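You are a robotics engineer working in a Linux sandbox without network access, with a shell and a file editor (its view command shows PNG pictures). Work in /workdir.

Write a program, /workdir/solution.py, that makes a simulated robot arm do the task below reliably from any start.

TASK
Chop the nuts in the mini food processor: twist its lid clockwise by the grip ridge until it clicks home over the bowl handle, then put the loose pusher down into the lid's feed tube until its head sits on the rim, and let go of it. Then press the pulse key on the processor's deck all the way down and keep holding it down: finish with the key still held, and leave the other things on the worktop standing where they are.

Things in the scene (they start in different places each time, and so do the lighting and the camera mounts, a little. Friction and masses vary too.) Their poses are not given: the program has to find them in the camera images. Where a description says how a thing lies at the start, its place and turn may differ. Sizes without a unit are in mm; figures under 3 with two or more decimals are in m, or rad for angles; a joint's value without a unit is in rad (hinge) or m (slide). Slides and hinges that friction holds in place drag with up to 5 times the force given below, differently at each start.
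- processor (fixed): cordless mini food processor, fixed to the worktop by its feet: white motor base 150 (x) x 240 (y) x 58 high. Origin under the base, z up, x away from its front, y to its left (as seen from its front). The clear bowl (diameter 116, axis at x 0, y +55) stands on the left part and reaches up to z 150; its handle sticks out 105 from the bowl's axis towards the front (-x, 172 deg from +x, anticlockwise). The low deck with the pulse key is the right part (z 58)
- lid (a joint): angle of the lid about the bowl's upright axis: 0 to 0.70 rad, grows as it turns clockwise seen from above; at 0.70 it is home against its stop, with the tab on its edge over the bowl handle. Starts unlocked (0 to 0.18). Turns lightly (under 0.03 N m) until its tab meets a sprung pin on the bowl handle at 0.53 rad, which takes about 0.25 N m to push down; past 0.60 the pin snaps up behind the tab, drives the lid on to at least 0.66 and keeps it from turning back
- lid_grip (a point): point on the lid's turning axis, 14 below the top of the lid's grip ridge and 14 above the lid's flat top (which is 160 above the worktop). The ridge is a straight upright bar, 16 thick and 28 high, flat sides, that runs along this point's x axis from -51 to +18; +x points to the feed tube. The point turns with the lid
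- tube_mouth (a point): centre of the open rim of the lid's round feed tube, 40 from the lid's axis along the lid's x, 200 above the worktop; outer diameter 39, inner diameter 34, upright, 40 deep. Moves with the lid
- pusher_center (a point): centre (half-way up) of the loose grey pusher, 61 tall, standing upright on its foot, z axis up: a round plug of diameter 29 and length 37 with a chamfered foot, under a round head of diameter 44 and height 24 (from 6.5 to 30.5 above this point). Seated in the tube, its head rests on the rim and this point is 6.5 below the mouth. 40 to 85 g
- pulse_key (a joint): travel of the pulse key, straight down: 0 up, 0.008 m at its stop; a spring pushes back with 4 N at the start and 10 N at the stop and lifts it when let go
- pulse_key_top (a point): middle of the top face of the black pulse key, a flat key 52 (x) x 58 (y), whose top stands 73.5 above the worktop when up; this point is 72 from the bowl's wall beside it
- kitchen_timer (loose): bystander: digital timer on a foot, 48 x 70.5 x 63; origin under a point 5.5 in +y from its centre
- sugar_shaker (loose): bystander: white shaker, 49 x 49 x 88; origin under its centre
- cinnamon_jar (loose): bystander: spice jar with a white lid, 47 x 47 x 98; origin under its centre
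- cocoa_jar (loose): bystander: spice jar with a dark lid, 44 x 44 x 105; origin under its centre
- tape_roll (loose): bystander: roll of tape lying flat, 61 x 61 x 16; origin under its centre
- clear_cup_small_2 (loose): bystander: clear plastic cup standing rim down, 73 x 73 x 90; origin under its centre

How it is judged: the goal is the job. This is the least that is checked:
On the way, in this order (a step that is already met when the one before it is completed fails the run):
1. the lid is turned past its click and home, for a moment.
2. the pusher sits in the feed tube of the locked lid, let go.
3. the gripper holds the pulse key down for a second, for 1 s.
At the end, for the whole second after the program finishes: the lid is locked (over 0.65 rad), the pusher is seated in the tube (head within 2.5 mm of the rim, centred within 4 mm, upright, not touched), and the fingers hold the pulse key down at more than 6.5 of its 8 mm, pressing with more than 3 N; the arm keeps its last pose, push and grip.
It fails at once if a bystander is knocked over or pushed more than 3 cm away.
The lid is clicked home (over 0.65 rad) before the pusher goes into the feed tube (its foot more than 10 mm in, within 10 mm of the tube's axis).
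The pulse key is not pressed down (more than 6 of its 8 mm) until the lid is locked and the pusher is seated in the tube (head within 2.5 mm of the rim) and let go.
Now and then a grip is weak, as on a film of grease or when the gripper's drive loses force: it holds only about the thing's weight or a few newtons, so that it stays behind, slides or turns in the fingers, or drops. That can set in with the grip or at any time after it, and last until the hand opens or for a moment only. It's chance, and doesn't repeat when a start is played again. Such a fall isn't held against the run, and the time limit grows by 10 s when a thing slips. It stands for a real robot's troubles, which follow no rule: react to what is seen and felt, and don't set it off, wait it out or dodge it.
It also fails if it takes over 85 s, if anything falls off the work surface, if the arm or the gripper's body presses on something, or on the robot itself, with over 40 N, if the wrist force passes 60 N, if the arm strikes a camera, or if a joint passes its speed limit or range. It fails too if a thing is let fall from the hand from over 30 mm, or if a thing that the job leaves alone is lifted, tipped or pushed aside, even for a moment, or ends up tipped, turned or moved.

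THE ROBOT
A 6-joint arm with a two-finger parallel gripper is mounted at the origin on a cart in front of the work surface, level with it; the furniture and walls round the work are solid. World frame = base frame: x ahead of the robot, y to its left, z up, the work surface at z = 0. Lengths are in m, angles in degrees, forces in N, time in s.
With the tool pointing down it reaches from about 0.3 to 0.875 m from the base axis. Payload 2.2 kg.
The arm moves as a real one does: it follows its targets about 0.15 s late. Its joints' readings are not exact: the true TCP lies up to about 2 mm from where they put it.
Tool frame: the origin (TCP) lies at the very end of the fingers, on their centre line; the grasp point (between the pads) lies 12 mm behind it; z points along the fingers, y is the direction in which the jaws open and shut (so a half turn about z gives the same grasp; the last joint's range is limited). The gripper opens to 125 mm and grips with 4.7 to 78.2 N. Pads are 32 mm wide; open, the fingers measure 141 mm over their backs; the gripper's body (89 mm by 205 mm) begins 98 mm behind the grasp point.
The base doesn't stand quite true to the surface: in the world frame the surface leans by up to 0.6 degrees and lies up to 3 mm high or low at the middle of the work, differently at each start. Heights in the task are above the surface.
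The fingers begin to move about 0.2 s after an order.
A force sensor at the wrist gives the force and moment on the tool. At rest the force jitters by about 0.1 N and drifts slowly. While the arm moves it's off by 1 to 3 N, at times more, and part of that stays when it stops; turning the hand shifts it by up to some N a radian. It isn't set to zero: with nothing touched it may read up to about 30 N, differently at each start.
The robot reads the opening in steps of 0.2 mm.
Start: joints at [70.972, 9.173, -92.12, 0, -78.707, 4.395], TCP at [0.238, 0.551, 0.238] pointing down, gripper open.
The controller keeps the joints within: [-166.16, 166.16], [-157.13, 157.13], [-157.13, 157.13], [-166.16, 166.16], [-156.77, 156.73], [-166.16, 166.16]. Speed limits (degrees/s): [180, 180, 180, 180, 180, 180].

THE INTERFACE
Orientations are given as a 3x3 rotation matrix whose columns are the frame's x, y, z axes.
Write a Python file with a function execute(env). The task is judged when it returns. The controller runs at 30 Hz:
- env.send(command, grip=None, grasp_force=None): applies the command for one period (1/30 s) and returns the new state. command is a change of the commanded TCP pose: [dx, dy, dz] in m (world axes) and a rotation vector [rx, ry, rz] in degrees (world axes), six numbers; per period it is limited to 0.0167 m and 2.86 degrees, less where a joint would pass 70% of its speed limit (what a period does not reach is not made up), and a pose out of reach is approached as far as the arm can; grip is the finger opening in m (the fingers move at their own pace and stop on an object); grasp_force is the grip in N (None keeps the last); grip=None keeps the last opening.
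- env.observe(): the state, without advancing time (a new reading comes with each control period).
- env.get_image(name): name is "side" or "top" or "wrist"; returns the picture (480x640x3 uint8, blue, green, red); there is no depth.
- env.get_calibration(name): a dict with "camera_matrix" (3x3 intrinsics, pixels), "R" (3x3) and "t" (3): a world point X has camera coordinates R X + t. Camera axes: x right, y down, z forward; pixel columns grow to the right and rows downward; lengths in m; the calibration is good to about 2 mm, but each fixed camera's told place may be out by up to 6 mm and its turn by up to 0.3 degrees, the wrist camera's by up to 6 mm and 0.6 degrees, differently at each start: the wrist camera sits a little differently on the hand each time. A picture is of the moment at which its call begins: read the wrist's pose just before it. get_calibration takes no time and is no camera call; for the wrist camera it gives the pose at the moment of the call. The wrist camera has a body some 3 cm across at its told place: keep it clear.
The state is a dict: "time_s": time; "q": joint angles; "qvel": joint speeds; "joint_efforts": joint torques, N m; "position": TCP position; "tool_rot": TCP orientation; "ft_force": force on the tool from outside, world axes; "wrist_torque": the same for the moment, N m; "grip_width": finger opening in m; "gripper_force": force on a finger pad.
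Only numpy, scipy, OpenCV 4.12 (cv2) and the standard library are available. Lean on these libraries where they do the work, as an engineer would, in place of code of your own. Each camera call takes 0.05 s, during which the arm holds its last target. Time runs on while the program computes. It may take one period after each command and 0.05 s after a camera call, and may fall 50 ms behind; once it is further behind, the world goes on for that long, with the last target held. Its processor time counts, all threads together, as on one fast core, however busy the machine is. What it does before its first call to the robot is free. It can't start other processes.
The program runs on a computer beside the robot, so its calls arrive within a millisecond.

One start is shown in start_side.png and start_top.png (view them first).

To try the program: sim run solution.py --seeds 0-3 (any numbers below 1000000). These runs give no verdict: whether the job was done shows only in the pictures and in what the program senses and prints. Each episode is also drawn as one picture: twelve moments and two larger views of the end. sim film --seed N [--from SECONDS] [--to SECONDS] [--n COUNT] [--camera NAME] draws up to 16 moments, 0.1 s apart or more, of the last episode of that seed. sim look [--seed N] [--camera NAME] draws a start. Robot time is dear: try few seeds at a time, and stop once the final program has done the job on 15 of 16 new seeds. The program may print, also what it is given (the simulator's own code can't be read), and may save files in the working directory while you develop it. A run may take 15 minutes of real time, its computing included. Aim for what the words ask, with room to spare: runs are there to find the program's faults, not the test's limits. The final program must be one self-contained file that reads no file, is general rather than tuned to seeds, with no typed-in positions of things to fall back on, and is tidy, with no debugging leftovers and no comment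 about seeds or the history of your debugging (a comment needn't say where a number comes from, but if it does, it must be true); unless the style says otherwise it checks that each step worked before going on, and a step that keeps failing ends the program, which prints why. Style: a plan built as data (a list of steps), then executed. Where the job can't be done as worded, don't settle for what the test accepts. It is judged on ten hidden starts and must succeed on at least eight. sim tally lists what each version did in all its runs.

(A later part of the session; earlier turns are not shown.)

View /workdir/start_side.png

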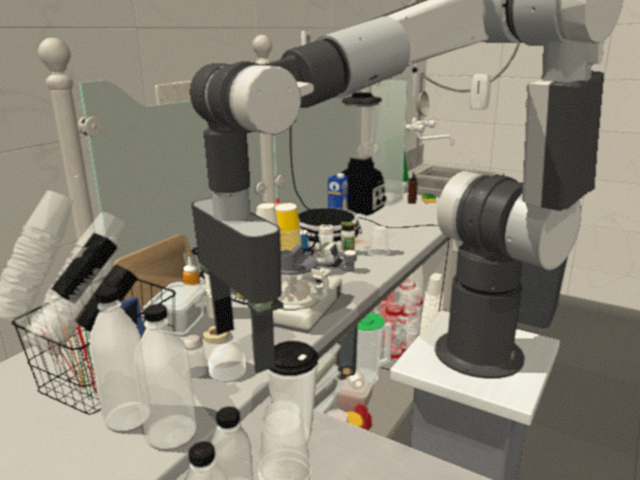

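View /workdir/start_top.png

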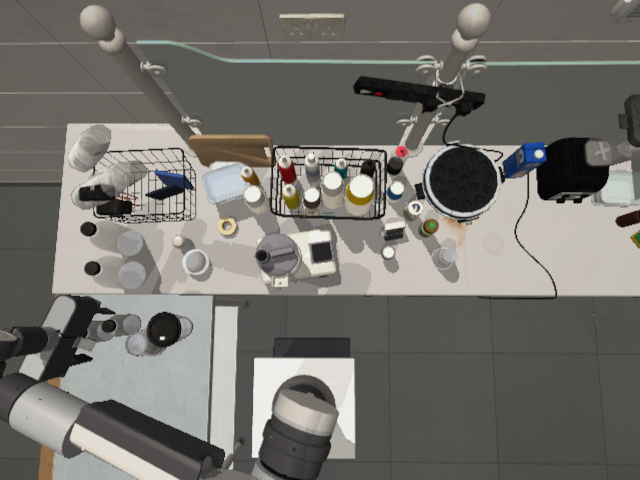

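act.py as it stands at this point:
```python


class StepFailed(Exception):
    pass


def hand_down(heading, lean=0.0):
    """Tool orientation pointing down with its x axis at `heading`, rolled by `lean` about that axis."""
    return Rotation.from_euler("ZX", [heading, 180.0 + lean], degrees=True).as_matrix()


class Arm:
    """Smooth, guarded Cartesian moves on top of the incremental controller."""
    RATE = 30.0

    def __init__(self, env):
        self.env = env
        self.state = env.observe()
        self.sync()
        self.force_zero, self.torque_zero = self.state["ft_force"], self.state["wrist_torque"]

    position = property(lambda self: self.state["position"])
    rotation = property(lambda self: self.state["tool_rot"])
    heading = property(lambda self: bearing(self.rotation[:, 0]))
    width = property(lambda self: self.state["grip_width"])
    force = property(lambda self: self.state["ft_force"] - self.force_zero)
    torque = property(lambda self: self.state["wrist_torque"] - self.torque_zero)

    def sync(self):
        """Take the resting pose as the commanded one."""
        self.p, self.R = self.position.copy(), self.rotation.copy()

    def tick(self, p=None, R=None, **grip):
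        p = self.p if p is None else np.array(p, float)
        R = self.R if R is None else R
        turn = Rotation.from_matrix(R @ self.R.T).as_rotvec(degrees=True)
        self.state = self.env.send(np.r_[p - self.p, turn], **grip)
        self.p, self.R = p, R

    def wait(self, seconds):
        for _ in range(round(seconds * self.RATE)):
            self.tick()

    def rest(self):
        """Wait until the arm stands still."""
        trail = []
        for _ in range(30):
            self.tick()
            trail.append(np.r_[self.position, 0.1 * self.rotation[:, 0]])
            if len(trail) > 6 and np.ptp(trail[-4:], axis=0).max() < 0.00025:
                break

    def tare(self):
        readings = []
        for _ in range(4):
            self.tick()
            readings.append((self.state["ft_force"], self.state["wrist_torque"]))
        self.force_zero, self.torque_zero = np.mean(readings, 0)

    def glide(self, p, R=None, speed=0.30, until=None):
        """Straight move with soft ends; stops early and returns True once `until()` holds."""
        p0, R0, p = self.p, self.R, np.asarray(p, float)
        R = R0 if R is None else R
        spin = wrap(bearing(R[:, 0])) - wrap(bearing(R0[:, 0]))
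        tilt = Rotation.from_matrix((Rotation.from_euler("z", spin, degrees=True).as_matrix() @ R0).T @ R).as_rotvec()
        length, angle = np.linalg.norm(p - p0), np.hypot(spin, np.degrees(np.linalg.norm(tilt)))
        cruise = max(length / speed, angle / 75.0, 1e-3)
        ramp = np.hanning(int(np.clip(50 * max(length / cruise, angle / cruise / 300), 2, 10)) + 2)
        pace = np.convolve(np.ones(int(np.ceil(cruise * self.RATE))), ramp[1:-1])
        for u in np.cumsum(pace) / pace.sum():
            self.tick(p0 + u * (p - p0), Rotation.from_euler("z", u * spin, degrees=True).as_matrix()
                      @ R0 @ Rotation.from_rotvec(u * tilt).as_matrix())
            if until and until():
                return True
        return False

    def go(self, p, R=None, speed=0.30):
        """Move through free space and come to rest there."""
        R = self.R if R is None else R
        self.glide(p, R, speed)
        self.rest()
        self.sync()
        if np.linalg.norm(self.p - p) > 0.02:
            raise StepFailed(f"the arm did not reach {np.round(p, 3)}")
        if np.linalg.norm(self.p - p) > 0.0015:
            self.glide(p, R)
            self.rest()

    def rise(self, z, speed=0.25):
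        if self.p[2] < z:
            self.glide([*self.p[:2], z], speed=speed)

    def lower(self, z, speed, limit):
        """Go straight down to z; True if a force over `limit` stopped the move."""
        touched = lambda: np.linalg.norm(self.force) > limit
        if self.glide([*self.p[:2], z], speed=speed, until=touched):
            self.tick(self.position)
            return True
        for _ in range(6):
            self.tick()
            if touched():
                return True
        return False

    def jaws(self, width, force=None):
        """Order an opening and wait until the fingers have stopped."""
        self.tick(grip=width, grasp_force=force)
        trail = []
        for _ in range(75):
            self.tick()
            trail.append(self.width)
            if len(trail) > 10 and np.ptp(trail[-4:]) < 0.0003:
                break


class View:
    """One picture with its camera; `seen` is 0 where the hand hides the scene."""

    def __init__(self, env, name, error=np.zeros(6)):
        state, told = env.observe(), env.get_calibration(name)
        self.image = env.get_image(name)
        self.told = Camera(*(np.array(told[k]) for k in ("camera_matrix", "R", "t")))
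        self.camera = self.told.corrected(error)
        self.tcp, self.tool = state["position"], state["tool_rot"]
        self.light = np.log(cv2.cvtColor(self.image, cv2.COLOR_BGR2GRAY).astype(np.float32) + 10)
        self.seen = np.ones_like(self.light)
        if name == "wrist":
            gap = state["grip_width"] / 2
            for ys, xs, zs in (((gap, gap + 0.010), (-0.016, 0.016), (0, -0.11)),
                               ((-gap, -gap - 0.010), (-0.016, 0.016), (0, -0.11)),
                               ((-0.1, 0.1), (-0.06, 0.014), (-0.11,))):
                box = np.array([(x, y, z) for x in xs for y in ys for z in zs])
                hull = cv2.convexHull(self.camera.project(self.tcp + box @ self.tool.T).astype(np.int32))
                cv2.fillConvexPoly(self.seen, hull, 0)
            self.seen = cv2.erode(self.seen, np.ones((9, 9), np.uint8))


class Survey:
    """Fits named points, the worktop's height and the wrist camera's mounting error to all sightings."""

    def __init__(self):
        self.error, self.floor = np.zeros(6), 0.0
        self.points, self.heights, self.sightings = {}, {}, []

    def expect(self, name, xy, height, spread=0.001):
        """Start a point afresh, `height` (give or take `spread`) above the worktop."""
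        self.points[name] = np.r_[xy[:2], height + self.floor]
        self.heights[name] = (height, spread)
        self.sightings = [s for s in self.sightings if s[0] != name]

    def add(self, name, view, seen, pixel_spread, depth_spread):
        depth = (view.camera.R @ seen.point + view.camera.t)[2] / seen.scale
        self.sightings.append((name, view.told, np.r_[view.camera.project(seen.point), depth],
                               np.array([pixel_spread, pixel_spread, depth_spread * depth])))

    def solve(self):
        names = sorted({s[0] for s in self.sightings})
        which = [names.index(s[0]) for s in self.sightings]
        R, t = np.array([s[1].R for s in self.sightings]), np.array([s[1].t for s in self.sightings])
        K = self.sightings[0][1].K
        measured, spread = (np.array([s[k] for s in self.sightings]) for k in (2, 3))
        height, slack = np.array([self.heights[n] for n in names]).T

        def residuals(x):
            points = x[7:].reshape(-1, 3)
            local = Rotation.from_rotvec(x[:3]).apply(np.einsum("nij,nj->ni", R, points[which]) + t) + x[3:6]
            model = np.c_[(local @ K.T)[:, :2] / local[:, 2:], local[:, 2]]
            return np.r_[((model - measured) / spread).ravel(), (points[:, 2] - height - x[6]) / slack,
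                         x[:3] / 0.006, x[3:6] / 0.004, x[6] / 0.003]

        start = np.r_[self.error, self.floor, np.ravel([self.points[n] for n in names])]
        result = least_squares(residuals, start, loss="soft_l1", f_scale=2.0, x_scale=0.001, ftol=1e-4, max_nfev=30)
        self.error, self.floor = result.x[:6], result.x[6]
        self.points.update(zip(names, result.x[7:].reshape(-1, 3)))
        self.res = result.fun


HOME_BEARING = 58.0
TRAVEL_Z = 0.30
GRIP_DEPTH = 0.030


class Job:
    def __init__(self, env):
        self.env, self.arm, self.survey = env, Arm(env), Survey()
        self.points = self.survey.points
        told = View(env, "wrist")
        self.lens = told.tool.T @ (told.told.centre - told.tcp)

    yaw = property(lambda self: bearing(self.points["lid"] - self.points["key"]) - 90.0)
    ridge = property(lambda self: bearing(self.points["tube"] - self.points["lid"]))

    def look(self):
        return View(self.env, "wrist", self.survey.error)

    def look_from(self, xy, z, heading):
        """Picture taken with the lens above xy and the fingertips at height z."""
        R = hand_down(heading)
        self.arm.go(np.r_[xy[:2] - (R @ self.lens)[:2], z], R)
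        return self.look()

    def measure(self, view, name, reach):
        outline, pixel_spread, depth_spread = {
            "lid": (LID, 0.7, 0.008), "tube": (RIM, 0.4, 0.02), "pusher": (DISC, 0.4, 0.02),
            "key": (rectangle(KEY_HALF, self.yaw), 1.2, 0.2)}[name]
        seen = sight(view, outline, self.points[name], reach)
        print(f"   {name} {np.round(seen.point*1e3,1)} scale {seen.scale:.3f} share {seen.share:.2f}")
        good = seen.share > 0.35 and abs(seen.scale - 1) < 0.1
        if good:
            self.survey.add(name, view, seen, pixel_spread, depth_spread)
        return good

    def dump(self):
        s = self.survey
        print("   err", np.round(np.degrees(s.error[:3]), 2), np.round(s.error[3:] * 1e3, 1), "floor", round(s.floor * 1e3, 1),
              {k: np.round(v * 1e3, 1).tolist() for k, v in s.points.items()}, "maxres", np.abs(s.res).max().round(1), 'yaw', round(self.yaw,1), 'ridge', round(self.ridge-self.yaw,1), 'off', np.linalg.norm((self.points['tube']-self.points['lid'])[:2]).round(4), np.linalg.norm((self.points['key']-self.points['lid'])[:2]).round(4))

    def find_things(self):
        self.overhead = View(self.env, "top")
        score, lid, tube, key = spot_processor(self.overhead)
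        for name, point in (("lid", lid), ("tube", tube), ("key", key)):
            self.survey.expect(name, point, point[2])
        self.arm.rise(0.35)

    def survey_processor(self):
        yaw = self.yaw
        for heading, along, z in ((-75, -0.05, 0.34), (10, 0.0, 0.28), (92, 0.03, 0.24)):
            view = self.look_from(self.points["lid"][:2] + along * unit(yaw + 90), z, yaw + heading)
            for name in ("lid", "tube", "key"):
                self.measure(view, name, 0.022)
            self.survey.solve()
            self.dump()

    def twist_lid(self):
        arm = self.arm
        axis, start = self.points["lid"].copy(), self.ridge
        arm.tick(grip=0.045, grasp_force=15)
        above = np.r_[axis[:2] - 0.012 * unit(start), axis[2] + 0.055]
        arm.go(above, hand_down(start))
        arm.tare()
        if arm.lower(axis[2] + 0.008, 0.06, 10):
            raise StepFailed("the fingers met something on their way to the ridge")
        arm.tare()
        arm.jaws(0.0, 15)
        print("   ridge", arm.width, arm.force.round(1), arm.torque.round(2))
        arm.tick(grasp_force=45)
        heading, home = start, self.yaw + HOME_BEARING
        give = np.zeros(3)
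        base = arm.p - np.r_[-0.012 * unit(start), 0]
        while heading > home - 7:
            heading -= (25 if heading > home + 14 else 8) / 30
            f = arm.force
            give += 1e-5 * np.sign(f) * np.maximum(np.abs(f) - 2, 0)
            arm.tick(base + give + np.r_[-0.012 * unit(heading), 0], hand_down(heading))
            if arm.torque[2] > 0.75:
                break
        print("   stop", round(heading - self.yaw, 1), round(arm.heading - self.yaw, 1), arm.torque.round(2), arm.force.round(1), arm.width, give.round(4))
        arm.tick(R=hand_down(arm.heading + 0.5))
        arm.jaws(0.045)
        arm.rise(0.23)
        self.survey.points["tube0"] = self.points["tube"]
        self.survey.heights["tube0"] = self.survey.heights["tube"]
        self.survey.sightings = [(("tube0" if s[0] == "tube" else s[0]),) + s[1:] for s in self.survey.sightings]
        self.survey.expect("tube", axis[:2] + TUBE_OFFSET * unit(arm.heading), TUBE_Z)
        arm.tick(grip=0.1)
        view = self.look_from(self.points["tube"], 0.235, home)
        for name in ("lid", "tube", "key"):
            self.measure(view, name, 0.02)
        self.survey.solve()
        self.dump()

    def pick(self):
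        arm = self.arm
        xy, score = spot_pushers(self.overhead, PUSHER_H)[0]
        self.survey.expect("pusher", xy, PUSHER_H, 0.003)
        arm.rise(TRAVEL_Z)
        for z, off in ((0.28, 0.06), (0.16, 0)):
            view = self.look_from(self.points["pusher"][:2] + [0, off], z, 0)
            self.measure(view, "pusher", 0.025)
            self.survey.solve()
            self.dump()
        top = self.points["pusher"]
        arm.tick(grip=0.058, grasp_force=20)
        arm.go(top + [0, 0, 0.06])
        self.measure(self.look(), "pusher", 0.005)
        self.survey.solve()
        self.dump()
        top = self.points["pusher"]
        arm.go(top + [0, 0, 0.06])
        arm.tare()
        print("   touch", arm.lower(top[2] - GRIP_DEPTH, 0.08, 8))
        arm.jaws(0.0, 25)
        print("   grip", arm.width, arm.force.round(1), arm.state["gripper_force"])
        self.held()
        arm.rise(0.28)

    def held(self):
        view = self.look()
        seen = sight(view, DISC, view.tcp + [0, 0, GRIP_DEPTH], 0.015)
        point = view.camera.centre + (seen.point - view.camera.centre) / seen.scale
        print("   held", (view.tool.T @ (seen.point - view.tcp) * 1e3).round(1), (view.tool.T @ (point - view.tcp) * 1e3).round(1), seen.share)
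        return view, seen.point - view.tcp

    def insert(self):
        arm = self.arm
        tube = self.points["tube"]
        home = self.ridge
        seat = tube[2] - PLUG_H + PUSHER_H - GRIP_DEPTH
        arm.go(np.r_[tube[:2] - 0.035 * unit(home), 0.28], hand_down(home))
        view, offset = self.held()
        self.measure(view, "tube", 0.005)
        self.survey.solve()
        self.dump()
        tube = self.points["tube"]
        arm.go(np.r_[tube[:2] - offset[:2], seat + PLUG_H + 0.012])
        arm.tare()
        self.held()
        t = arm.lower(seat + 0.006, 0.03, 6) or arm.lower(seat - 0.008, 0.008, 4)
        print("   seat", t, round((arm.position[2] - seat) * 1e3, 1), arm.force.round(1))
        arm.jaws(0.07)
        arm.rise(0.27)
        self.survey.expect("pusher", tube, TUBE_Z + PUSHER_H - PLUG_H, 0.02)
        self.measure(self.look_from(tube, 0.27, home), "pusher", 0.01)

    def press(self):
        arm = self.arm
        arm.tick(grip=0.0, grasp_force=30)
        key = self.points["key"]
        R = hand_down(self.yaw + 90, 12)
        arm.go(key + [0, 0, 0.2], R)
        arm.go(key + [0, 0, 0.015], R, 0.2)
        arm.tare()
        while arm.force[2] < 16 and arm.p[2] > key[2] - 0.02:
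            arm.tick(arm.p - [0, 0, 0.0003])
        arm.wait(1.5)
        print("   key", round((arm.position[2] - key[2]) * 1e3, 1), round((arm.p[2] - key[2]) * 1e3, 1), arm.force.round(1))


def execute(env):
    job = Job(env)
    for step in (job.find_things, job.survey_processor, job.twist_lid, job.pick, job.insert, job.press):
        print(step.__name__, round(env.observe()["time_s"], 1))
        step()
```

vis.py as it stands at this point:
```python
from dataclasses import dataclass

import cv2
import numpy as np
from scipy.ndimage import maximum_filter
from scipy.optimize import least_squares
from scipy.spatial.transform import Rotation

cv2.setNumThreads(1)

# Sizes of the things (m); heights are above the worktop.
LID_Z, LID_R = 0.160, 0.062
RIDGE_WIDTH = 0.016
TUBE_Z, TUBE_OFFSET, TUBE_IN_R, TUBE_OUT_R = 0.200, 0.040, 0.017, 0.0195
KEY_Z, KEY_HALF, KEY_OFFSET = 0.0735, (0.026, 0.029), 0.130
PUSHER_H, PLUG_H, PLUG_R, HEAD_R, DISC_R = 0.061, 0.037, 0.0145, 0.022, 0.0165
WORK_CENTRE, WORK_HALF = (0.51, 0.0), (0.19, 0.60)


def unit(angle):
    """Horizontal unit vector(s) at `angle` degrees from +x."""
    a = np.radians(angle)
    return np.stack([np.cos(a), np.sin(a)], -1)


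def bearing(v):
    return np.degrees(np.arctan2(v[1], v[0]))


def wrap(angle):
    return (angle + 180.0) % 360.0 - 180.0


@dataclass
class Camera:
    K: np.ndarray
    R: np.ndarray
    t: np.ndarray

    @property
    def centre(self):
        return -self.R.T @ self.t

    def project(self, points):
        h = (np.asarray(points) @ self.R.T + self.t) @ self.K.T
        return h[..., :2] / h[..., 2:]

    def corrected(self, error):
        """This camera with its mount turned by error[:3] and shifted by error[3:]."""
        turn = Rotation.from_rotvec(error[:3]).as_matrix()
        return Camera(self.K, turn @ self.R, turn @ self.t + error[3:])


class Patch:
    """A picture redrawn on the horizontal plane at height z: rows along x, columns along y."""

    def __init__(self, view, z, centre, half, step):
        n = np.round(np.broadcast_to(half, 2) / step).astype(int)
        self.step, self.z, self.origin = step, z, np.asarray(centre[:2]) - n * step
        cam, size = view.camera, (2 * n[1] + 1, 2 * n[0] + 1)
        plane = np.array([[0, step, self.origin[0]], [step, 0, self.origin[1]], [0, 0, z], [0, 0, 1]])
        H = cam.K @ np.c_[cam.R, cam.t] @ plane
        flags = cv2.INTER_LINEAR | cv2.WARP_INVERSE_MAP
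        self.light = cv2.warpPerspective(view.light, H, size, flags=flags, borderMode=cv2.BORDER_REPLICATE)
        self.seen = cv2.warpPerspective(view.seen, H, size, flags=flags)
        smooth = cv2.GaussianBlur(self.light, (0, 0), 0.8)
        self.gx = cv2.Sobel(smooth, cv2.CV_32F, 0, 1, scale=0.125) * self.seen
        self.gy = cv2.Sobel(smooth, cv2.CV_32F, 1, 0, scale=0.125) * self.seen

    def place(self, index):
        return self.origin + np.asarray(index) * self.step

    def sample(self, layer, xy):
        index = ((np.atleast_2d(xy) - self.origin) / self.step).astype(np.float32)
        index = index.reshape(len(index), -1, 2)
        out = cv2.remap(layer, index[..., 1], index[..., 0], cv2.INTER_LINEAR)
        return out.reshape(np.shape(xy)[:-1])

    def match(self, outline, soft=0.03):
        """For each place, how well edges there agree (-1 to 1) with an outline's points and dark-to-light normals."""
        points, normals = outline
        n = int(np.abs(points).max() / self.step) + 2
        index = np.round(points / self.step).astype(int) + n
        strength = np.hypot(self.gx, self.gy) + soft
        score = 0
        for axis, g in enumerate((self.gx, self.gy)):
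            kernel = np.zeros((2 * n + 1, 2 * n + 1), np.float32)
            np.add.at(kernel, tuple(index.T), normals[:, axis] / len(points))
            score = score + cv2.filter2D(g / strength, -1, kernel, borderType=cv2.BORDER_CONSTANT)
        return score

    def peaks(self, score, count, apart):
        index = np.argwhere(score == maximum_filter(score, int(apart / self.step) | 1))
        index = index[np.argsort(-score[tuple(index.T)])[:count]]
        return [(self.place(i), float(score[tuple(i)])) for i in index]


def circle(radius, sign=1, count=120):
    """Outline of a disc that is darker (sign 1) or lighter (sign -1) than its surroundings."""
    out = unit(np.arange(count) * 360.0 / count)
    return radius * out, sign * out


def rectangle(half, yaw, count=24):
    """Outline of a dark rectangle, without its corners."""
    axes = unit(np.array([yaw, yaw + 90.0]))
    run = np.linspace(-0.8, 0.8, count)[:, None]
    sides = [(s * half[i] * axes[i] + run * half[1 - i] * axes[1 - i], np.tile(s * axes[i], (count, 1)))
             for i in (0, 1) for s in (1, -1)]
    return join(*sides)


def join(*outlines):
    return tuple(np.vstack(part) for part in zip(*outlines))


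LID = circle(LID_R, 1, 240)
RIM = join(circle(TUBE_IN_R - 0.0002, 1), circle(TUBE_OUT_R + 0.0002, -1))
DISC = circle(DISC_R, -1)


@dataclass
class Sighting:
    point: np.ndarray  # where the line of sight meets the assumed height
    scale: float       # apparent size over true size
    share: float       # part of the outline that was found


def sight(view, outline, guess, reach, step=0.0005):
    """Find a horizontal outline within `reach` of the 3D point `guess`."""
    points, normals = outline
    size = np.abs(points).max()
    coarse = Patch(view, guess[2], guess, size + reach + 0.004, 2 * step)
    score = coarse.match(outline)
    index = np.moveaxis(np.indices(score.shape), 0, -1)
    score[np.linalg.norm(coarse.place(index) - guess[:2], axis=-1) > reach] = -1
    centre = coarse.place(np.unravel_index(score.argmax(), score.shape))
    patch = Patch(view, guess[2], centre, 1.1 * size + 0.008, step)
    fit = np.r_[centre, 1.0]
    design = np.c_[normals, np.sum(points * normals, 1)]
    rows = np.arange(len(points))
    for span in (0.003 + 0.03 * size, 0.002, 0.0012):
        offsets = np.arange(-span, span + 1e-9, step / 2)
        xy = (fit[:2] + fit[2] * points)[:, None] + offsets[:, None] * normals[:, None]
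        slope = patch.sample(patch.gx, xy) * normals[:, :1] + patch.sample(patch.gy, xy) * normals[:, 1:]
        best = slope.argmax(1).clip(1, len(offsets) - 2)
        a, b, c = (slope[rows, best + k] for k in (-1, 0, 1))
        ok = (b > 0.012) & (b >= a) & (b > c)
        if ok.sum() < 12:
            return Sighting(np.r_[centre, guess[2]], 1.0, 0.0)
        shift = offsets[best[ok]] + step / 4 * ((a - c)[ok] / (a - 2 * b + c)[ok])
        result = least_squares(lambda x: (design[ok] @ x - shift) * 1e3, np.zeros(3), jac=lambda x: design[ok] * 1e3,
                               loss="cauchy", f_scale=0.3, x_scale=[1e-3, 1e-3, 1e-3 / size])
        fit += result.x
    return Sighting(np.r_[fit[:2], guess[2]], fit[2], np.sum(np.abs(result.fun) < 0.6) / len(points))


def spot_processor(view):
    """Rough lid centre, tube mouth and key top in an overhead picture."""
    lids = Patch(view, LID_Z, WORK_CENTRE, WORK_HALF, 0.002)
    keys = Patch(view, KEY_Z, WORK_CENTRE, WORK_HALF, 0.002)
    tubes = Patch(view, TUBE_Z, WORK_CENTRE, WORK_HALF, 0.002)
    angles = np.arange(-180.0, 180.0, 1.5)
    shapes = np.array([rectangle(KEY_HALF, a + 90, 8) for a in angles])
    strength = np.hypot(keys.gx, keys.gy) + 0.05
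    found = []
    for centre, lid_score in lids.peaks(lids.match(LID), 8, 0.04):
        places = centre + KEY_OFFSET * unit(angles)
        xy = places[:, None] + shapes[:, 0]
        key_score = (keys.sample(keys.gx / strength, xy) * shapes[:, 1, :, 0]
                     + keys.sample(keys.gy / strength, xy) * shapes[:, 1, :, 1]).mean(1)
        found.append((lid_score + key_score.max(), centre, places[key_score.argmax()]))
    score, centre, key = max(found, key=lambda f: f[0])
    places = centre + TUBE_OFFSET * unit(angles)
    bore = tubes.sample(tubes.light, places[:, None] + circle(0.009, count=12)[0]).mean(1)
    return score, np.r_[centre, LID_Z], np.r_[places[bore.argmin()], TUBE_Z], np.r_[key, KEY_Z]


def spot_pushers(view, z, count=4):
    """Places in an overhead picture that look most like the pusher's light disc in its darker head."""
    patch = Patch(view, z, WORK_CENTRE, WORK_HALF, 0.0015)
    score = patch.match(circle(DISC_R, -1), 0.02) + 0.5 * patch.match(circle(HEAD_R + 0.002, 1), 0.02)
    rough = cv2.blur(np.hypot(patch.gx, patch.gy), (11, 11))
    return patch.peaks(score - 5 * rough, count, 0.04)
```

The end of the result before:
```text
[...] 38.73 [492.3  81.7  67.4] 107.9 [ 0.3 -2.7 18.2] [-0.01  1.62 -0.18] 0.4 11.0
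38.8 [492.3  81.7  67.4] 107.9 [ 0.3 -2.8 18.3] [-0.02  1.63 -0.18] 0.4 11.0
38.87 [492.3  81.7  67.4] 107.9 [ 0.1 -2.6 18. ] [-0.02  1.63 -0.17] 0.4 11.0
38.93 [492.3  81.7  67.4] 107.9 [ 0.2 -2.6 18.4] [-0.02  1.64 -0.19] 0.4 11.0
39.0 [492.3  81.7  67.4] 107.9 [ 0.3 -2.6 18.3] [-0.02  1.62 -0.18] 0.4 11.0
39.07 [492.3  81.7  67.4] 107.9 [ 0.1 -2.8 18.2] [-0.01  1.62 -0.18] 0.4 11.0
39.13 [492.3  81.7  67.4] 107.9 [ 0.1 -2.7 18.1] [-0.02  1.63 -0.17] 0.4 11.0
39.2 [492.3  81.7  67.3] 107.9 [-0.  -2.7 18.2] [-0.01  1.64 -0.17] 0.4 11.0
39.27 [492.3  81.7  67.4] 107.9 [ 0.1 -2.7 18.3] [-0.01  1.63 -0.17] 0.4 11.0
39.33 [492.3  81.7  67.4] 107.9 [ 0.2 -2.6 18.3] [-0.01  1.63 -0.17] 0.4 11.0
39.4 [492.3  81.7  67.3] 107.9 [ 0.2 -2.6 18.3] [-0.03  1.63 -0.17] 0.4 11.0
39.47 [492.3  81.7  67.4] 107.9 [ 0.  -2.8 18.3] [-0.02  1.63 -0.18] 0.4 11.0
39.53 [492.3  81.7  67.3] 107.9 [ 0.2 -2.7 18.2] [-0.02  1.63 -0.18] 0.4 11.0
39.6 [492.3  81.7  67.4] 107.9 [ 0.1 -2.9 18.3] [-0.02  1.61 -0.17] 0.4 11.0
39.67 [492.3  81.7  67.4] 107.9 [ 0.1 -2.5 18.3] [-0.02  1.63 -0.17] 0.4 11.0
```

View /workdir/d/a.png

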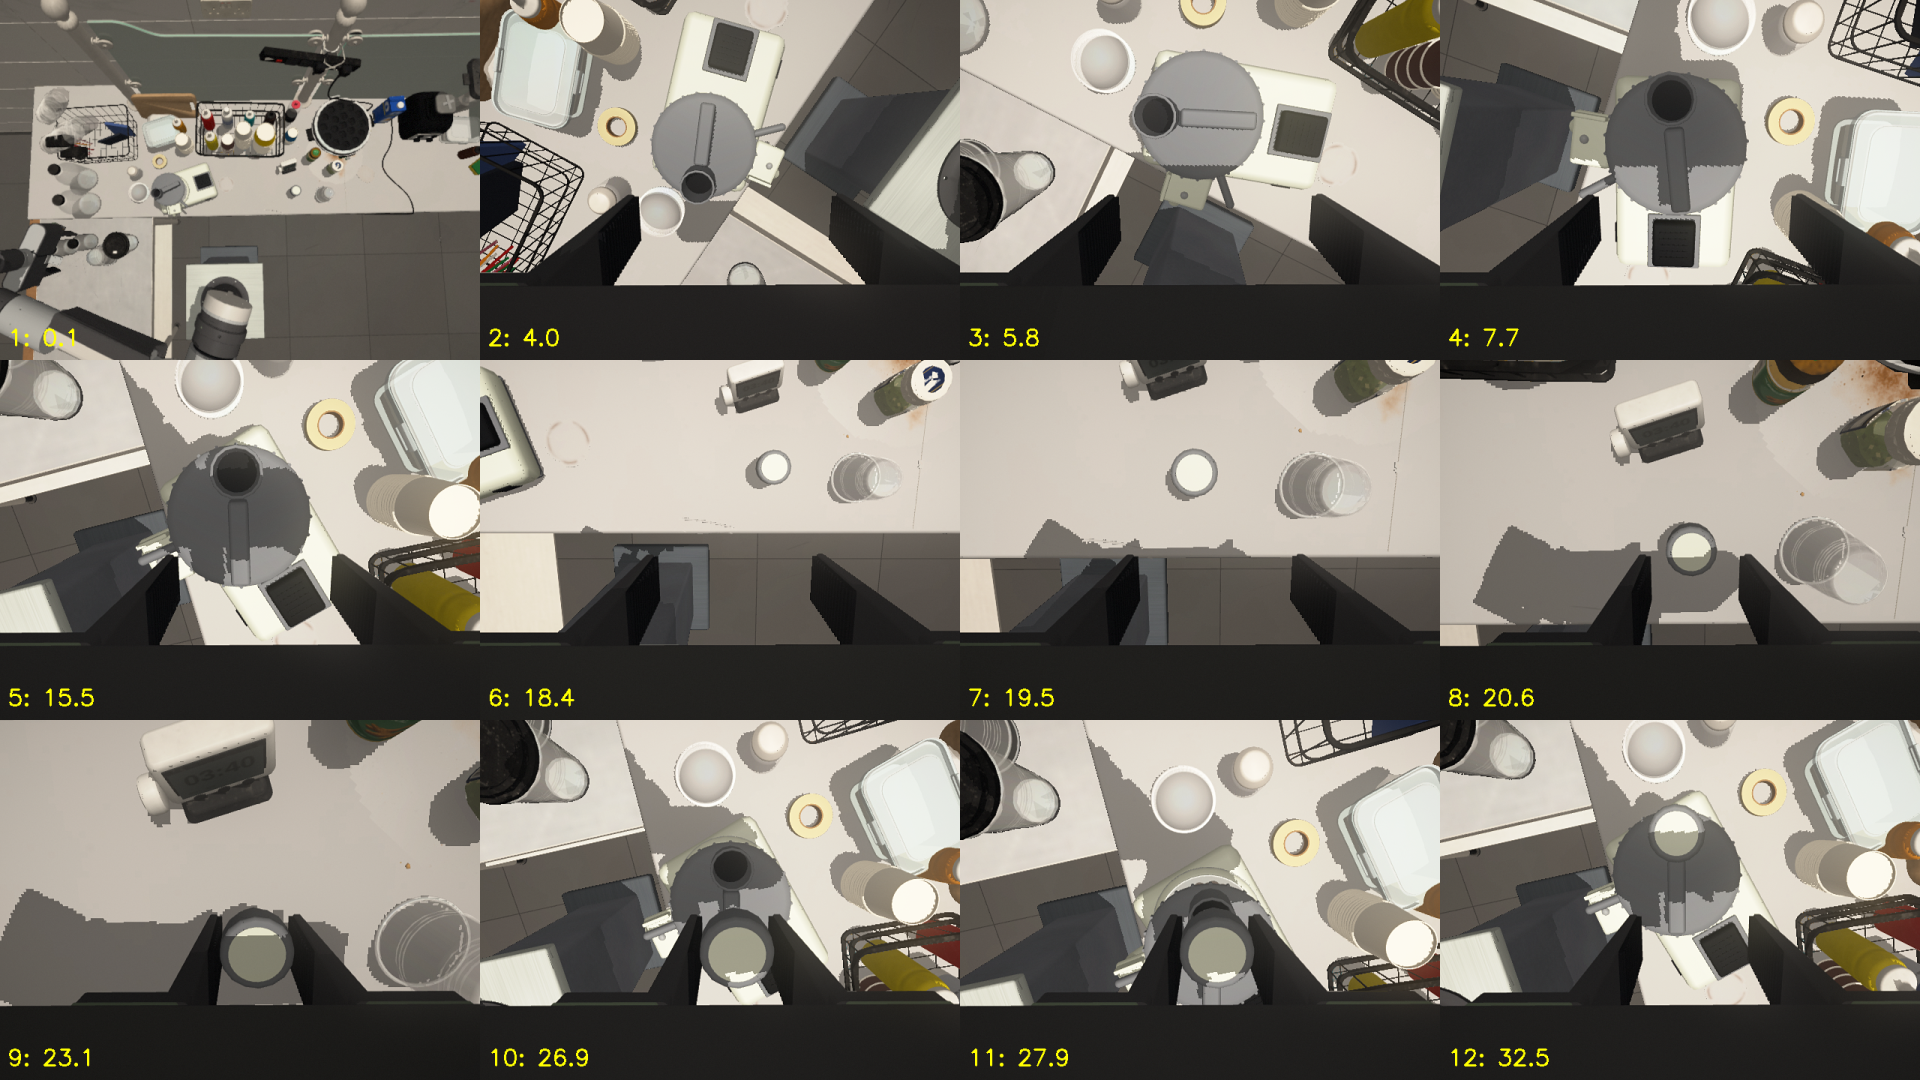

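```bash
cd /workdir; python3 - <<'E'
s=open('act.py').read()
open('base.py','w').write(s[:s.index('HOME_BEARING')])
E
cat > job.py <<'E'
def heights_between(a, b, centre, floor):
    """3D points on the edges of whatever stands on the worktop, from two views that differ along x or y."""
    step, reach = 0.001, 64
    base = b.camera.centre - a.camera.centre
    along_x = abs(base[0]) > abs(base[1])
    if base[0 if along_x else 1] < 0:
        a, b, base = b, a, -base
    patches = [Patch(v, floor, centre, 0.30, step) for v in (a, b)]
    lay = (lambda m: np.ascontiguousarray(m.T)) if along_x else (lambda m: m)
    grey = [lay(((p.light - 2.3) * 75).clip(0, 255).astype(np.uint8)) for p in patches]
    matcher = cv2.StereoSGBM_create(-reach, 2 * reach, 7, P1=300, P2=2400, disp12MaxDiff=1, uniquenessRatio=15,
                                    speckleWindowSize=80, speckleRange=1)
    shift = lay(matcher.compute(*grey)) / 16.0 * step
    first = patches[0]
    edge = np.abs(first.gx if along_x else first.gy) > 0.015
    index = np.argwhere(edge & (shift > 0.002) & (first.seen > 0.99) & (patches[1].seen > 0.99))
    part = shift[tuple(index.T)] / (shift[tuple(index.T)] + np.linalg.norm(base))
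    ground = np.c_[first.place(index), np.full(len(index), floor)]
    return ground + part[:, None] * (a.camera.centre - ground)


def crowding(cloud, p, R, opening):
    """How much of `cloud` lies in or near the way of the hand coming straight down to the pose p, R."""
    x, y, z = ((cloud - p) @ R).T
    gap = opening / 2
    boxes = ((np.abs(x) - 0.016, np.abs(np.abs(y) - gap - 0.006) - 0.006, z),
             (np.abs(x) - 0.045, np.abs(y) - 0.103, z + 0.110),
             (np.abs(x - 0.067) - 0.015, np.abs(y + 0.013) - 0.015, z + 0.188))
    distance = np.min([np.linalg.norm(np.maximum(box, 0), axis=0) for box in np.array(boxes)], 0)
    return np.sum((1 - distance / 0.025).clip(0) ** 2)


HOME_BEARING = 60.0    # direction of the feed tube from the lid's axis, relative to the processor, lid home
LOCK_MARGIN = 2.8      # 0.65 rad is this many degrees short of home
TRAVEL_Z = 0.27        # fingertip height that clears the processor with the pusher in the hand
GRIP_DEPTH = 0.030     # fingertips below the pusher's top
PUSHER_OPENING = 0.055


class Job:
    """The steps of the plan and what they have found out."""

    def __init__(self, env):
        self.env, self.arm, self.survey = env, Arm(env), Survey()
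        self.points = self.survey.points

    yaw = property(lambda self: bearing(self.points["lid"] - self.points["key"]) - 90.0)
    ridge = property(lambda self: bearing(self.points["tube"] - self.points["lid"]))

    def look(self):
        return View(self.env, "wrist", self.survey.error)

    def look_from(self, xy, z, heading):
        """Picture taken with the lens above xy and the fingertips at height z."""
        R = hand_down(heading)
        self.arm.go(np.r_[xy[:2] - (R @ LENS)[:2], z], R)
        return self.look()

    def measure(self, view, names, reach):
        """Add what `view` shows of the named points to the survey; returns the names that were found."""
        shapes = {"lid": (LID, 0.7, 0.008), "tube": (BORE, 0.5, 0.04), "pusher": (DISC, 0.4, 0.015),
                  "key": (rectangle(KEY_HALF, self.yaw), 1.5, 0.2)}
        found = []
        for name in names:
            outline, pixel_spread, depth_spread = shapes[name]
            seen = sight(view, outline, self.points[name], reach)
            print(f"   {name} {np.round(seen.point*1e3,1)} scale {seen.scale:.3f} share {seen.share:.2f}")  # DBG
            if seen.share > (0.7 if name == "pusher" else 0.4) and abs(seen.scale - 1) < 0.07:
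                self.survey.add(name, view, seen, pixel_spread, depth_spread)
                found.append(name)
        if found:
            self.survey.solve()
        return found

    def dump(self):  # DBG
        s = self.survey  # DBG
        print("   err", np.round(np.degrees(s.error[:3]), 2), np.round(s.error[3:] * 1e3, 1), "floor", round(s.floor * 1e3, 1), {k: np.round(v * 1e3, 1).tolist() for k, v in s.points.items()}, "maxres", np.abs(s.res).max().round(1), 'yaw', round(self.yaw,1), 'ridge', round(self.ridge-self.yaw,1), 'off', np.linalg.norm((self.points['tube']-self.points['lid'])[:2]).round(4))  # DBG

    def find_processor(self):
        self.arm.jaws(0.1)
        self.arm.rise(0.35)
        self.arm.rest()
        self.arm.sync()
        self.parked = self.arm.p, self.arm.R
        self.overhead = View(self.env, "top")
        score, lid, tube, key = spot_processor(self.overhead)
        require(score > 0.6, "the processor is not in the overhead picture")
        for name, point in (("lid", lid), ("tube", tube), ("key", key)):
            self.survey.expect(name, point, point[2])

    def survey_processor(self):
        """Looks with the hand turned three ways also show how the wrist camera really sits."""
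        yaw, found = self.yaw, []
        for heading, along, z in ((-75, -0.05, 0.34), (10, 0.0, 0.28), (92, 0.03, 0.24)):
            view = self.look_from(self.points["lid"][:2] + along * unit(yaw + 90), z, yaw + heading)
            found += self.measure(view, ("lid", "key", "tube"), 0.022)
        self.dump()  # DBG
        require(all(found.count(name) >= 2 for name in ("lid", "tube", "key")), "the processor was not seen clearly")

    def twist_lid(self):
        arm = self.arm
        axis, heading, home = self.points["lid"].copy(), self.ridge, self.yaw + HOME_BEARING
        hold = lambda angle: np.r_[axis[:2] - 0.012 * unit(angle), axis[2] + 0.008]
        arm.tick(grip=0.045, grasp_force=15)
        arm.go(hold(heading) + [0, 0, 0.047], hand_down(heading))
        arm.tare()
        try:
            require(not arm.lower(hold(heading)[2], 0.06, 10), "the fingers met something beside the ridge")
            arm.tare()
            arm.jaws(0.0)
            require(abs(arm.width - RIDGE_WIDTH) < 0.004, "the fingers did not close on the ridge")
            arm.tick(grasp_force=45)
            give, stopped = np.zeros(3), False
            while not stopped and heading > home - 8:
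                heading -= (25 if heading > home + 14 else 8) / arm.RATE
                give += 1e-5 * np.sign(arm.force) * (np.abs(arm.force) - 3).clip(0)
                arm.tick(hold(heading) + give, hand_down(heading))
                stopped = arm.torque[2] > 0.7 or np.linalg.norm(arm.force) > 30
            print("   stop", round(heading - self.yaw, 1), round(arm.heading - self.yaw, 1), arm.torque.round(2), arm.force.round(1), arm.width, give.round(4), arm.state["gripper_force"])  # DBG
            self.felt_stop = arm.torque[2] > 0.7
            arm.tick(R=hand_down(arm.heading))
        finally:
            arm.jaws(0.045)
            arm.rise(0.23)

    def check_lid(self):
        self.survey.retire("tube")
        self.arm.tick(grip=0.1)
        home, axis = self.yaw + HOME_BEARING, self.points["lid"]
        for along in (0.01, 0.06):
            view = self.look_from(axis[:2] + along * unit(home), 0.235, home)
            if along == 0.01:
                self.survey.expect("tube", spot_tube(view, axis), TUBE_Z)
            found = self.measure(view, ("lid", "tube"), 0.008)
            require("tube" in found, "the feed tube was not seen")
        self.dump()  # DBG
        short = wrap(self.ridge - home)
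        require(short < LOCK_MARGIN, f"the lid is {short:.1f} degrees short of home")
        require(self.felt_stop, "the lid's stop was not felt")

    def find_pusher(self):
        arm = self.arm
        arm.rise(TRAVEL_Z)
        for xy, _ in spot_pushers(self.overhead, PUSHER_H):
            self.survey.expect("pusher", xy, PUSHER_H, 0.003)
            views = []
            for offset in ((0.06, 0.04), (0.06, 0.0), (0.02, 0.0)):
                views.append(self.look_from(xy + offset, 0.31, 0))
                if not self.measure(views[-1], ["pusher"], 0.025):
                    break
            else:
                self.cloud = np.vstack([heights_between(views[1], v, xy, self.survey.floor) for v in views[::2]])
                return
        raise StepFailed("the pusher was not found")

    def grasp_pusher(self):
        arm, top = self.arm, self.points["pusher"]
        cloud = self.cloud[np.linalg.norm(self.cloud[:, :2] - top[:2], axis=1) > HEAD_R + 0.007]
        grip = top - [0, 0, GRIP_DEPTH]
        costs = {h: crowding(cloud, grip, hand_down(h), PUSHER_OPENING) + 0.1 * abs(h) for h in range(-120, 121, 15)}
        heading = min(costs, key=costs.get)
        print("   heading", heading, {h: int(c) for h, c in costs.items()})  # DBG
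        arm.tick(grip=PUSHER_OPENING, grasp_force=30)
        arm.glide([*top[:2], 0.2], hand_down(heading))
        arm.go(top + [0, 0, 0.06])
        require(self.measure(self.look(), ["pusher"], 0.008), "the pusher is not below the hand")
        top = self.points["pusher"]
        arm.go(top + [0, 0, 0.05])
        arm.tare()
        require(not arm.lower(top[2] - GRIP_DEPTH, 0.08, 7), "the fingers met something beside the pusher")
        arm.jaws(0.0)
        print("   grip", arm.width, arm.force.round(1), arm.state["gripper_force"])  # DBG
        require(abs(arm.width - 2 * HEAD_R) < 0.003, "the fingers did not close on the pusher's head")
        self.in_hand()
        arm.glide(arm.p + [0, 0, 0.02], speed=0.1)
        arm.rest()
        self.in_hand()

    def in_hand(self):
        """The middle of the held pusher's top in the tool frame."""
        view = self.look()
        tries = [sight(view, DISC, view.tcp + [0, 0, up], 0.012) for up in (GRIP_DEPTH, GRIP_DEPTH / 2, 0.0)]
        seen = max(tries, key=lambda s: s.share - abs(s.scale - 1))
        top = view.tool.T @ (view.camera.centre + (seen.point - view.camera.centre) / seen.scale - view.tcp)
        print("   held", (top * 1e3).round(1), round(seen.share, 2), self.arm.width, round(self.arm.state["gripper_force"], 1))  # DBG
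        require(seen.share > 0.5 and abs(self.arm.width - 2 * HEAD_R) < 0.004, "the pusher has left the hand")
        return top

    def insert_pusher(self):
        arm, tube = self.arm, self.points["tube"]
        arm.rise(0.25)
        arm.go(np.r_[tube[:2], 0.25], hand_down(self.ridge))
        top = arm.rotation @ self.in_hand()
        seat = tube + [0, 0, PUSHER_H - PLUG_H] - top
        arm.go(seat + [0, 0, PLUG_H + 0.008])
        arm.tare()
        touched = arm.lower(seat[2] + 0.007, 0.04, 6) or arm.lower(seat[2] - 0.008, 0.01, 4)
        print("   seat", touched, round((arm.position[2] - seat[2]) * 1e3, 1), arm.force.round(1))  # DBG
        require(arm.position[2] < seat[2] + 0.015, "the pusher caught on the tube")
        arm.jaws(0.07)
        arm.rise(0.26)

    def check_pusher(self):
        tube = self.points["tube"]
        self.survey.expect("pusher", tube, TUBE_Z + PUSHER_H - PLUG_H, 0.02)
        for z in (0.26,):
            require(self.measure(self.look_from(tube, z, self.ridge), ["pusher"], 0.01), "the pusher is not in the tube")
        off = self.points["pusher"] - self.points["tube"] - [0, 0, PUSHER_H - PLUG_H]
        print("   seated", (off * 1e3).round(1))  # DBG

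    def press_key(self):
        arm, key = self.arm, self.points["key"]
        arm.tick(grip=0.0, grasp_force=30)
        arm.glide([*key[:2], TRAVEL_Z], hand_down(self.yaw + 90, -12))
        arm.go(key + [0, 0, 0.015], speed=0.2)
        arm.tare()
        while arm.force[2] < 16 and arm.p[2] > key[2] - 0.02:
            arm.tick(arm.p - [0, 0, 0.0003])
        arm.wait(1.5)
        print("   key", round((arm.position[2] - key[2]) * 1e3, 1), round((arm.p[2] - key[2]) * 1e3, 1), arm.force.round(1))  # DBG


def execute(env):
    job = Job(env)
    for step in (job.find_processor, job.survey_processor, job.twist_lid, job.check_lid, job.find_pusher, job.grasp_pusher, job.insert_pusher, job.check_pusher, job.press_key):
        print(step.__name__, round(env.observe()["time_s"], 1))
        try:
            step()
        except StepFailed as e:
            print("FAILED", e); job.arm.wait(1); job.look(); return
E
python3 - <<'E'
s=open('base.py').read()
s=s.replace('''class StepFailed(Exception):
    pass
''','''class StepFailed(Exception):
    pass


def require(condition, otherwise):
    if not condition:
        raise StepFailed(otherwise)
''')
s=s.replace('''    def add(self, name''','''    def retire(self, name):
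        """The thing has moved: keep its sightings so far under another name."""
        if any(s[0] == name for s in self.sightings):
            old = f"{name} {len(self.points)}"
            self.points[old], self.heights[old] = self.points[name], self.heights[name]
            self.sightings = [(old, *s[1:]) if s[0] == name else s for s in self.sightings]

    def add(self, name''')
open('base.py','w').write(s)
s=open('vis.py').read()
s=s.replace("RIM = join(circle(TUBE_IN_R - 0.0002, 1), circle(TUBE_OUT_R + 0.0002, -1))","BORE = circle(TUBE_IN_R, 1)")
s=s.replace("WORK_CENTRE, WORK_HALF =","LENS = np.array([0.067, -0.013, -0.203])  # wrist camera in the tool frame\nWORK_CENTRE, WORK_HALF =")
s=s.replace('''    tubes = Patch(view, TUBE_Z, WORK_CENTRE, WORK_HALF, 0.002)
''','')
s=s.replace('''    places = centre + TUBE_OFFSET * unit(angles)
    bore = tubes.sample(tubes.light, places[:, None] + circle(0.009, count=12)[0]).mean(1)
    return score, np.r_[centre, LID_Z], np.r_[places[bore.argmin()], TUBE_Z], np.r_[key, KEY_Z]
''','''    lid = np.r_[centre, LID_Z]
    return score, lid, spot_tube(view, lid), np.r_[key, KEY_Z]


def spot_tube(view, lid):
    """Rough tube mouth: the darkest round place on its circle about the lid's axis."""
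    patch = Patch(view, lid[2] + TUBE_Z - LID_Z, lid, 0.07, 0.001)
    places = lid[:2] + TUBE_OFFSET * unit(np.arange(0.0, 360.0, 2.0))
    ring = places[:, None] + circle(0.010, count=12)[0]
    light = patch.sample(patch.light, ring).mean(1) + 10 * (1 - patch.sample(patch.seen, ring).mean(1))
    return np.r_[places[light.argmin()], patch.z]
''')
open('vis.py','w').write(s)
E
cat vis.py base.py job.py rec.py > dev.py; sim run dev.py --seeds 10,13,15,30
```

```text
seed 10: ran (43.91 s, 0.21 s of it while the program computed)
  peaks (forces smoothed over 0.04 s; joint_speed as a share of its limit): {'wrist_N': 25.9, 'joint_speed': 0.46}
  printed:
    tag 38902
    find_processor 0.0
    survey_processor 1.9
       lid [493.8  58.4 160. ] scale 0.999 share 0.79
       key [463.1 -65.5  73.5] scale 0.994 share 0.98
       tube [500.4  98.  200. ] scale 0.985 share 1.00
       lid [484.6  60.7 159.8] scale 0.996 share 0.86
       key [453.  -63.3  73.3] scale 0.981 share 0.75
       tube [491.1  99.6 199.8] scale 0.988 share 0.95
       lid [488.4  55.1 159.5] scale 0.996 share 0.82
       key [457.7 -66.6  73.1] scale 0.986 share 0.75
       tube [494.4  94.7 199.7] scale 0.946 share 0.71
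       err [-0.08 -0.2   0.16] [-4.6  2.9  1.9] floor -0.7 {'lid': [488.1, 54.8, 159.3], 'tube': [494.3, 94.4, 199.3], 'key': [457.3, -69.2, 72.7]} maxres 1.3 yaw -14.0 ridge 95.1 off 0.0401
    twist_lid 8.6
       stop 57.7 59.3 [-0.29 -0.43  0.78] [ 3.9  0.5 -5.2] 0.015957 [0.0002 0.     0.0001] 45.07445812225342
    check_lid 15.2
       lid [488.   54.6 159.3] scale 0.998 share 0.85
       tube [515.9  83.2 199.3] scale 0.992 share 0.88
       lid [488.5  54.8 159.3] scale 1.000 share 0.71
       tube [515.9  83.  199.2] scale 0.990 share 0.87
       err [-0.08 -0.19  0.07] [-4.6  2.9  1.9] floor -0.7 {'lid': [488.2, 54.8, 159.1], 'tube': [515.9, 83.1, 199.5], 'key': [457.1, -69.2, 72.6], 'tube 3': [494.4, 94.4, 199.3]} maxres 1.4 yaw -14.1 ridge 59.7 off 0.0397
    find_pusher 17.0
       pusher [ 535.1 -263.5   60.3] scale 1.006 share 1.00
       pusher [ 535.  -263.5   60.7] scale 1.006 share 1.00
       pusher [ 534.9 -263.4   61. ] scale 0.999 share 1.00
    grasp_pusher 22.0
       heading 0 {-120: 30, -105: 85, -90: 298, -75: 741, -60: 528, -45: 577, -30: 658, -15: 100, 0: 4, 15: 6, 30: 9, 45: 14, 60: 24, 75: 82, 90: 298, 105: 744, 120: 534}
       pusher [ 535.3 -263.3   60.8] scale 0.998 share 1.00
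       grip 0.043143 [0.3 0.2 0.8] 29.99970840855621
       held [ -0.5   0.6 -28.8] 0.84 0.043143 30.0
       held [ -0.5   0.6 -28.5] 0.88 0.043143 30.0
    insert_pusher 28.3
       held [ -0.3   0.6 -29.2] 0.86 0.043143 30.0
       seat True 0.9 [-1.6 -0.1  6.7]
    check_pusher 35.4
       pusher [515.9  83.6 223.3] scale 1.003 share 1.00
       seated [0.  0.6 0.6]
    press_key 36.3
       key -3.3 -4.7 [-10.2   4.1  23.7]
seed 13: ran (43.93 s, 0.13 s of it while the program computed)
  peaks (forces smoothed over 0.04 s; joint_speed as a share of its limit): {'wrist_N': 27.07, 'joint_speed': 0.48}
  printed:
    tag 18744
    find_processor 0.0
    survey_processor 1.7
       lid [468.5 137.4 160. ] scale 1.009 share 0.80
       key [471.1   7.7  73.5] scale 1.012 share 0.90
       tube [465.7 179.7 200. ] scale 1.059 share 0.74
       lid [472.2 135.6 161.1] scale 1.000 share 0.83
       key [475.6   6.4  74.6] scale 0.993 share 0.75
       tube [469.5 175.7 201.2] scale 0.991 share 0.97
       lid [471.  139.6 161. ] scale 0.998 share 0.76
       key [474.2  11.2  74.6] scale 0.992 share 0.75
       tube [468.4 178.8 201.4] scale 0.996 share 1.00
       err [0.15 0.12 0.18] [ 2.3  1.3 -1.9] floor 1.2 {'lid': [471.5, 138.9, 160.8], 'tube': [468.8, 178.8, 201.8], 'key': [474.8, 10.2, 74.6]} maxres 2.0 yaw 1.5 ridge 92.4 off 0.04
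    twist_lid 8.1
       stop 57.8 59.4 [-0.54 -0.91  0.82] [ 4.4 -0.3 -4.8] 0.015957 [0.0002 0.     0.0001] 45.09823679924011
    check_lid 14.5
       lid [471.3 139.1 160.8] scale 0.998 share 0.84
       tube [490.5 174.  201.2] scale 0.994 share 0.95
       lid [471.6 139.7 160.7] scale 1.000 share 0.68
       tube [490.5 174.  201.1] scale 0.992 share 0.89
       err [0.16 0.15 0.22] [ 2.2  1.3 -1.7] floor 1.1 {'lid': [471.5, 139.1, 160.5], 'tube': [490.6, 174.0, 201.2], 'key': [474.9, 10.1, 74.5], 'tube 3': [468.8, 178.8, 201.8]} maxres 2.1 yaw 1.5 ridge 59.8 off 0.0398
    find_pusher 16.3
       pusher [ 524.  -354.4   62.1] scale 1.005 share 0.98
       pusher [ 524.1 -354.4   62.5] scale 1.006 share 1.00
       pusher [ 524.1 -354.5   62.7] scale 0.998 share 1.00
    grasp_pusher 21.4
       heading 45 {-120: 12, -105: 14, -90: 12, -75: 11, -60: 16, -45: 39, -30: 37, -15: 25, 0: 35, 15: 27, 30: 4, 45: 4, 60: 6, 75: 11, 90: 12, 105: 14, 120: 22}
       pusher [ 524.1 -353.5   62.5] scale 0.997 share 0.99
       grip 0.043143 [-0.1  0.2  1. ] 29.99580945179332
       held [  0.2   0.2 -29.5] 0.84 0.043143 30.0
       held [  0.2   0.2 -29.5] 0.84 0.043143 30.0
    insert_pusher 27.4
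       held [  0.2   0.2 -29.4] 0.83 0.043143 30.0
       seat True 0.6 [-1.6  0.   7. ]
    check_pusher 35.1
       pusher [491.3 174.4 225. ] scale 1.003 share 0.99
       seated [0.5 0.4 0.6]
    press_key 36.0
       key -6.5 -8.0 [-11.2   1.6  24.6]
seed 15: ran (33.93 s, 0.15 s of it while the program computed)
  peaks (forces smoothed over 0.04 s; joint_speed as a share of its limit): {'wrist_N': 7.33, 'joint_speed': 0.45}
  printed:
    tag 11332
    find_processor 0.0
    survey_processor 1.7
       lid [504.  156.6 160. ] scale 1.010 share 0.87
       key [464.   35.9  73.5] scale 1.004 share 0.97
       tube [513.8 195.3 200. ] scale 1.003 share 1.00
       lid [495.7 161.7 161.1] scale 0.997 share 0.86
       key [455.4  43.1  74.5] scale 0.986 share 0.71
       tube [505.7 199.7 201. ] scale 0.994 share 1.00
       lid [496.5 155.3 160.9] scale 0.997 share 0.81
       key [456.   32.5  74.3] scale 0.993 share 0.75
       tube [506.1 193.9 200.8] scale 0.994 share 1.00
       err [-0.35 -0.33  0.04] [-5.1 -0.  -1.3] floor 0.7 {'lid': [496.5, 154.7, 160.7], 'tube': [506.1, 193.2, 200.7], 'key': [456.5, 33.9, 74.2]} maxres 1.3 yaw -18.3 ridge 94.3 off 0.0397
    twist_lid 8.3
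       stop 58.0 59.6 [-0.56 -0.54  0.8 ] [ 3.5 -4.4 -5.9] 0.015957 [ 0.0001 -0.      0.    ] 45.05720257759094
    check_lid 14.9
       lid [496.6 154.7 160.7] scale 0.997 share 0.84
       tube [526.2 181.  200.7] scale 0.995 share 1.00
       lid [496.9 155.  160.6] scale 1.000 share 0.72
       tube [526.2 181.1 200.6] scale 0.997 share 1.00
       err [-0.36 -0.32  0.1 ] [-5.2 -0.1 -1. ] floor 0.5 {'lid': [496.6, 154.8, 160.4], 'tube': [526.2, 181.1, 200.5], 'key': [456.6, 33.7, 74.1], 'tube 3': [506.1, 193.2, 200.6]} maxres 1.3 yaw -18.3 ridge 60.0 off 0.0396
    find_pusher 16.7
       pusher [ 527.2 -209.7   61.5] scale 1.177 share 0.67
       pusher [ 536.5 -434.7   61.5] scale 1.011 share 0.37
       pusher [542.  347.2  61.5] scale 1.005 share 0.91
       pusher [542.2 349.8  61.9] scale 0.993 share 0.81
       pusher [544.9 349.9  64. ] scale 0.994 share 0.88
    grasp_pusher 27.4
       heading 30 {-120: 1298, -105: 1537, -90: 1549, -75: 1622, -60: 1807, -45: 1691, -30: 1485, -15: 1204, 0: 1227, 15: 934, 30: 725, 45: 918, 60: 1319, 75: 1571, 90: 1569, 105: 1625, 120: 1813}
       pusher [541.9 347.1  67. ] scale 1.023 share 0.81
       grip 0.048068 [0.  0.1 0.9] 30.00027447938919
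    FAILED the fingers did not close on the pusher's head
seed 30: ran (42.51 s, 0.14 s of it while the program computed)
  peaks (forces smoothed over 0.04 s; joint_speed as a share of its limit): {'wrist_N': 24.88, 'joint_speed': 0.57}
  printed:
    tag 86559
    find_processor 0.0
    survey_processor 1.8
       lid [454.9  66.3 160. ] scale 0.991 share 0.74
       key [482.4 -59.3  73.5] scale 0.993 share 0.80
       tube [446.1 105.5 200. ] scale 0.968 share 1.00
       lid [450.6  65.3 159. ] scale 0.993 share 0.78
       key [477.5 -60.4  72.6] scale 0.981 share 0.75
       tube [441.9 104.  199. ] scale 0.981 share 0.97
       lid [454.1  64.9 158.5] scale 0.996 share 0.80
       key [480.7 -61.6  72.1] scale 0.987 share 0.75
       tube [446.  103.5 198.8] scale 0.989 share 0.99
       err [ 0.24 -0.32  0.01] [-0.1  3.   3.8] floor -1.6 {'lid': [453.6, 64.5, 158.2], 'tube': [445.1, 103.7, 198.5], 'key': [480.9, -62.6, 71.9]} maxres 0.9 yaw 12.1 ridge 90.2 off 0.0401
    twist_lid 8.5
       stop 57.6 59.1 [-0.95 -0.56  0.74] [ 0.6 -4.2 -3.6] 0.015957 [-0.0001 -0.0004  0.0004] 45.06905972957611
    check_lid 15.1
       lid [453.6  64.4 158.2] scale 0.997 share 0.83
       tube [465.5 102.5 198.4] scale 0.990 share 0.97
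       lid [453.7  65.1 158.2] scale 1.000 share 0.65
       tube [465.6 102.4 198.3] scale 0.990 share 0.97
       err [ 0.25 -0.31 -0.  ] [-0.2  3.   3.9] floor -1.6 {'lid': [453.7, 64.6, 158.0], 'tube': [465.6, 102.4, 198.5], 'key': [480.8, -62.7, 71.8], 'tube 3': [445.1, 103.8, 198.5]} maxres 1.0 yaw 12.1 ridge 60.4 off 0.0397
    find_pusher 16.8
       pusher [ 394.  -331.7   59.4] scale 1.015 share 0.98
       pusher [ 394.1 -331.4   60.4] scale 1.019 share 1.00
       pusher [ 394.1 -331.5   61.8] scale 1.017 share 1.00
    grasp_pusher 21.1
       heading -30 {-120: 389, -105: 387, -90: 386, -75: 384, -60: 358, -45: 305, -30: 288, -15: 296, 0: 334, 15: 378, 30: 380, 45: 381, 60: 383, 75: 384, 90: 386, 105: 387, 120: 365}
       pusher [ 394.5 -331.1   62.2] scale 1.000 share 1.00
       grip 0.04334 [0.2 0.1 0.4] 29.99913034054771
       held [ -0.8   0.4 -28.2] 0.87 0.04334 30.0
       held [ -0.8   0.4 -28.2] 0.87 0.04334 30.0
    insert_pusher 26.4
       held [ -0.7   0.4 -28.6] 0.84 0.04334 30.0
       seat True 0.1 [-2.2  0.8  6.6]
    check_pusher 33.9
       pusher [465.9 103.2 222.4] scale 1.004 share 1.00
       seated [0.2 0.8 1.1]
    press_key 34.7
       key -5.4 -6.9 [-9.7  1.8 22.7]
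seed 10 drawn, picture: /workdir/pics/film_16_10.png
seed 13 drawn, picture: /workdir/pics/film_16_13.png
seed 15 drawn, picture: /workdir/pics/film_16_15.png
seed 30 drawn, picture: /workdir/pics/film_16_30.png
4 run
```

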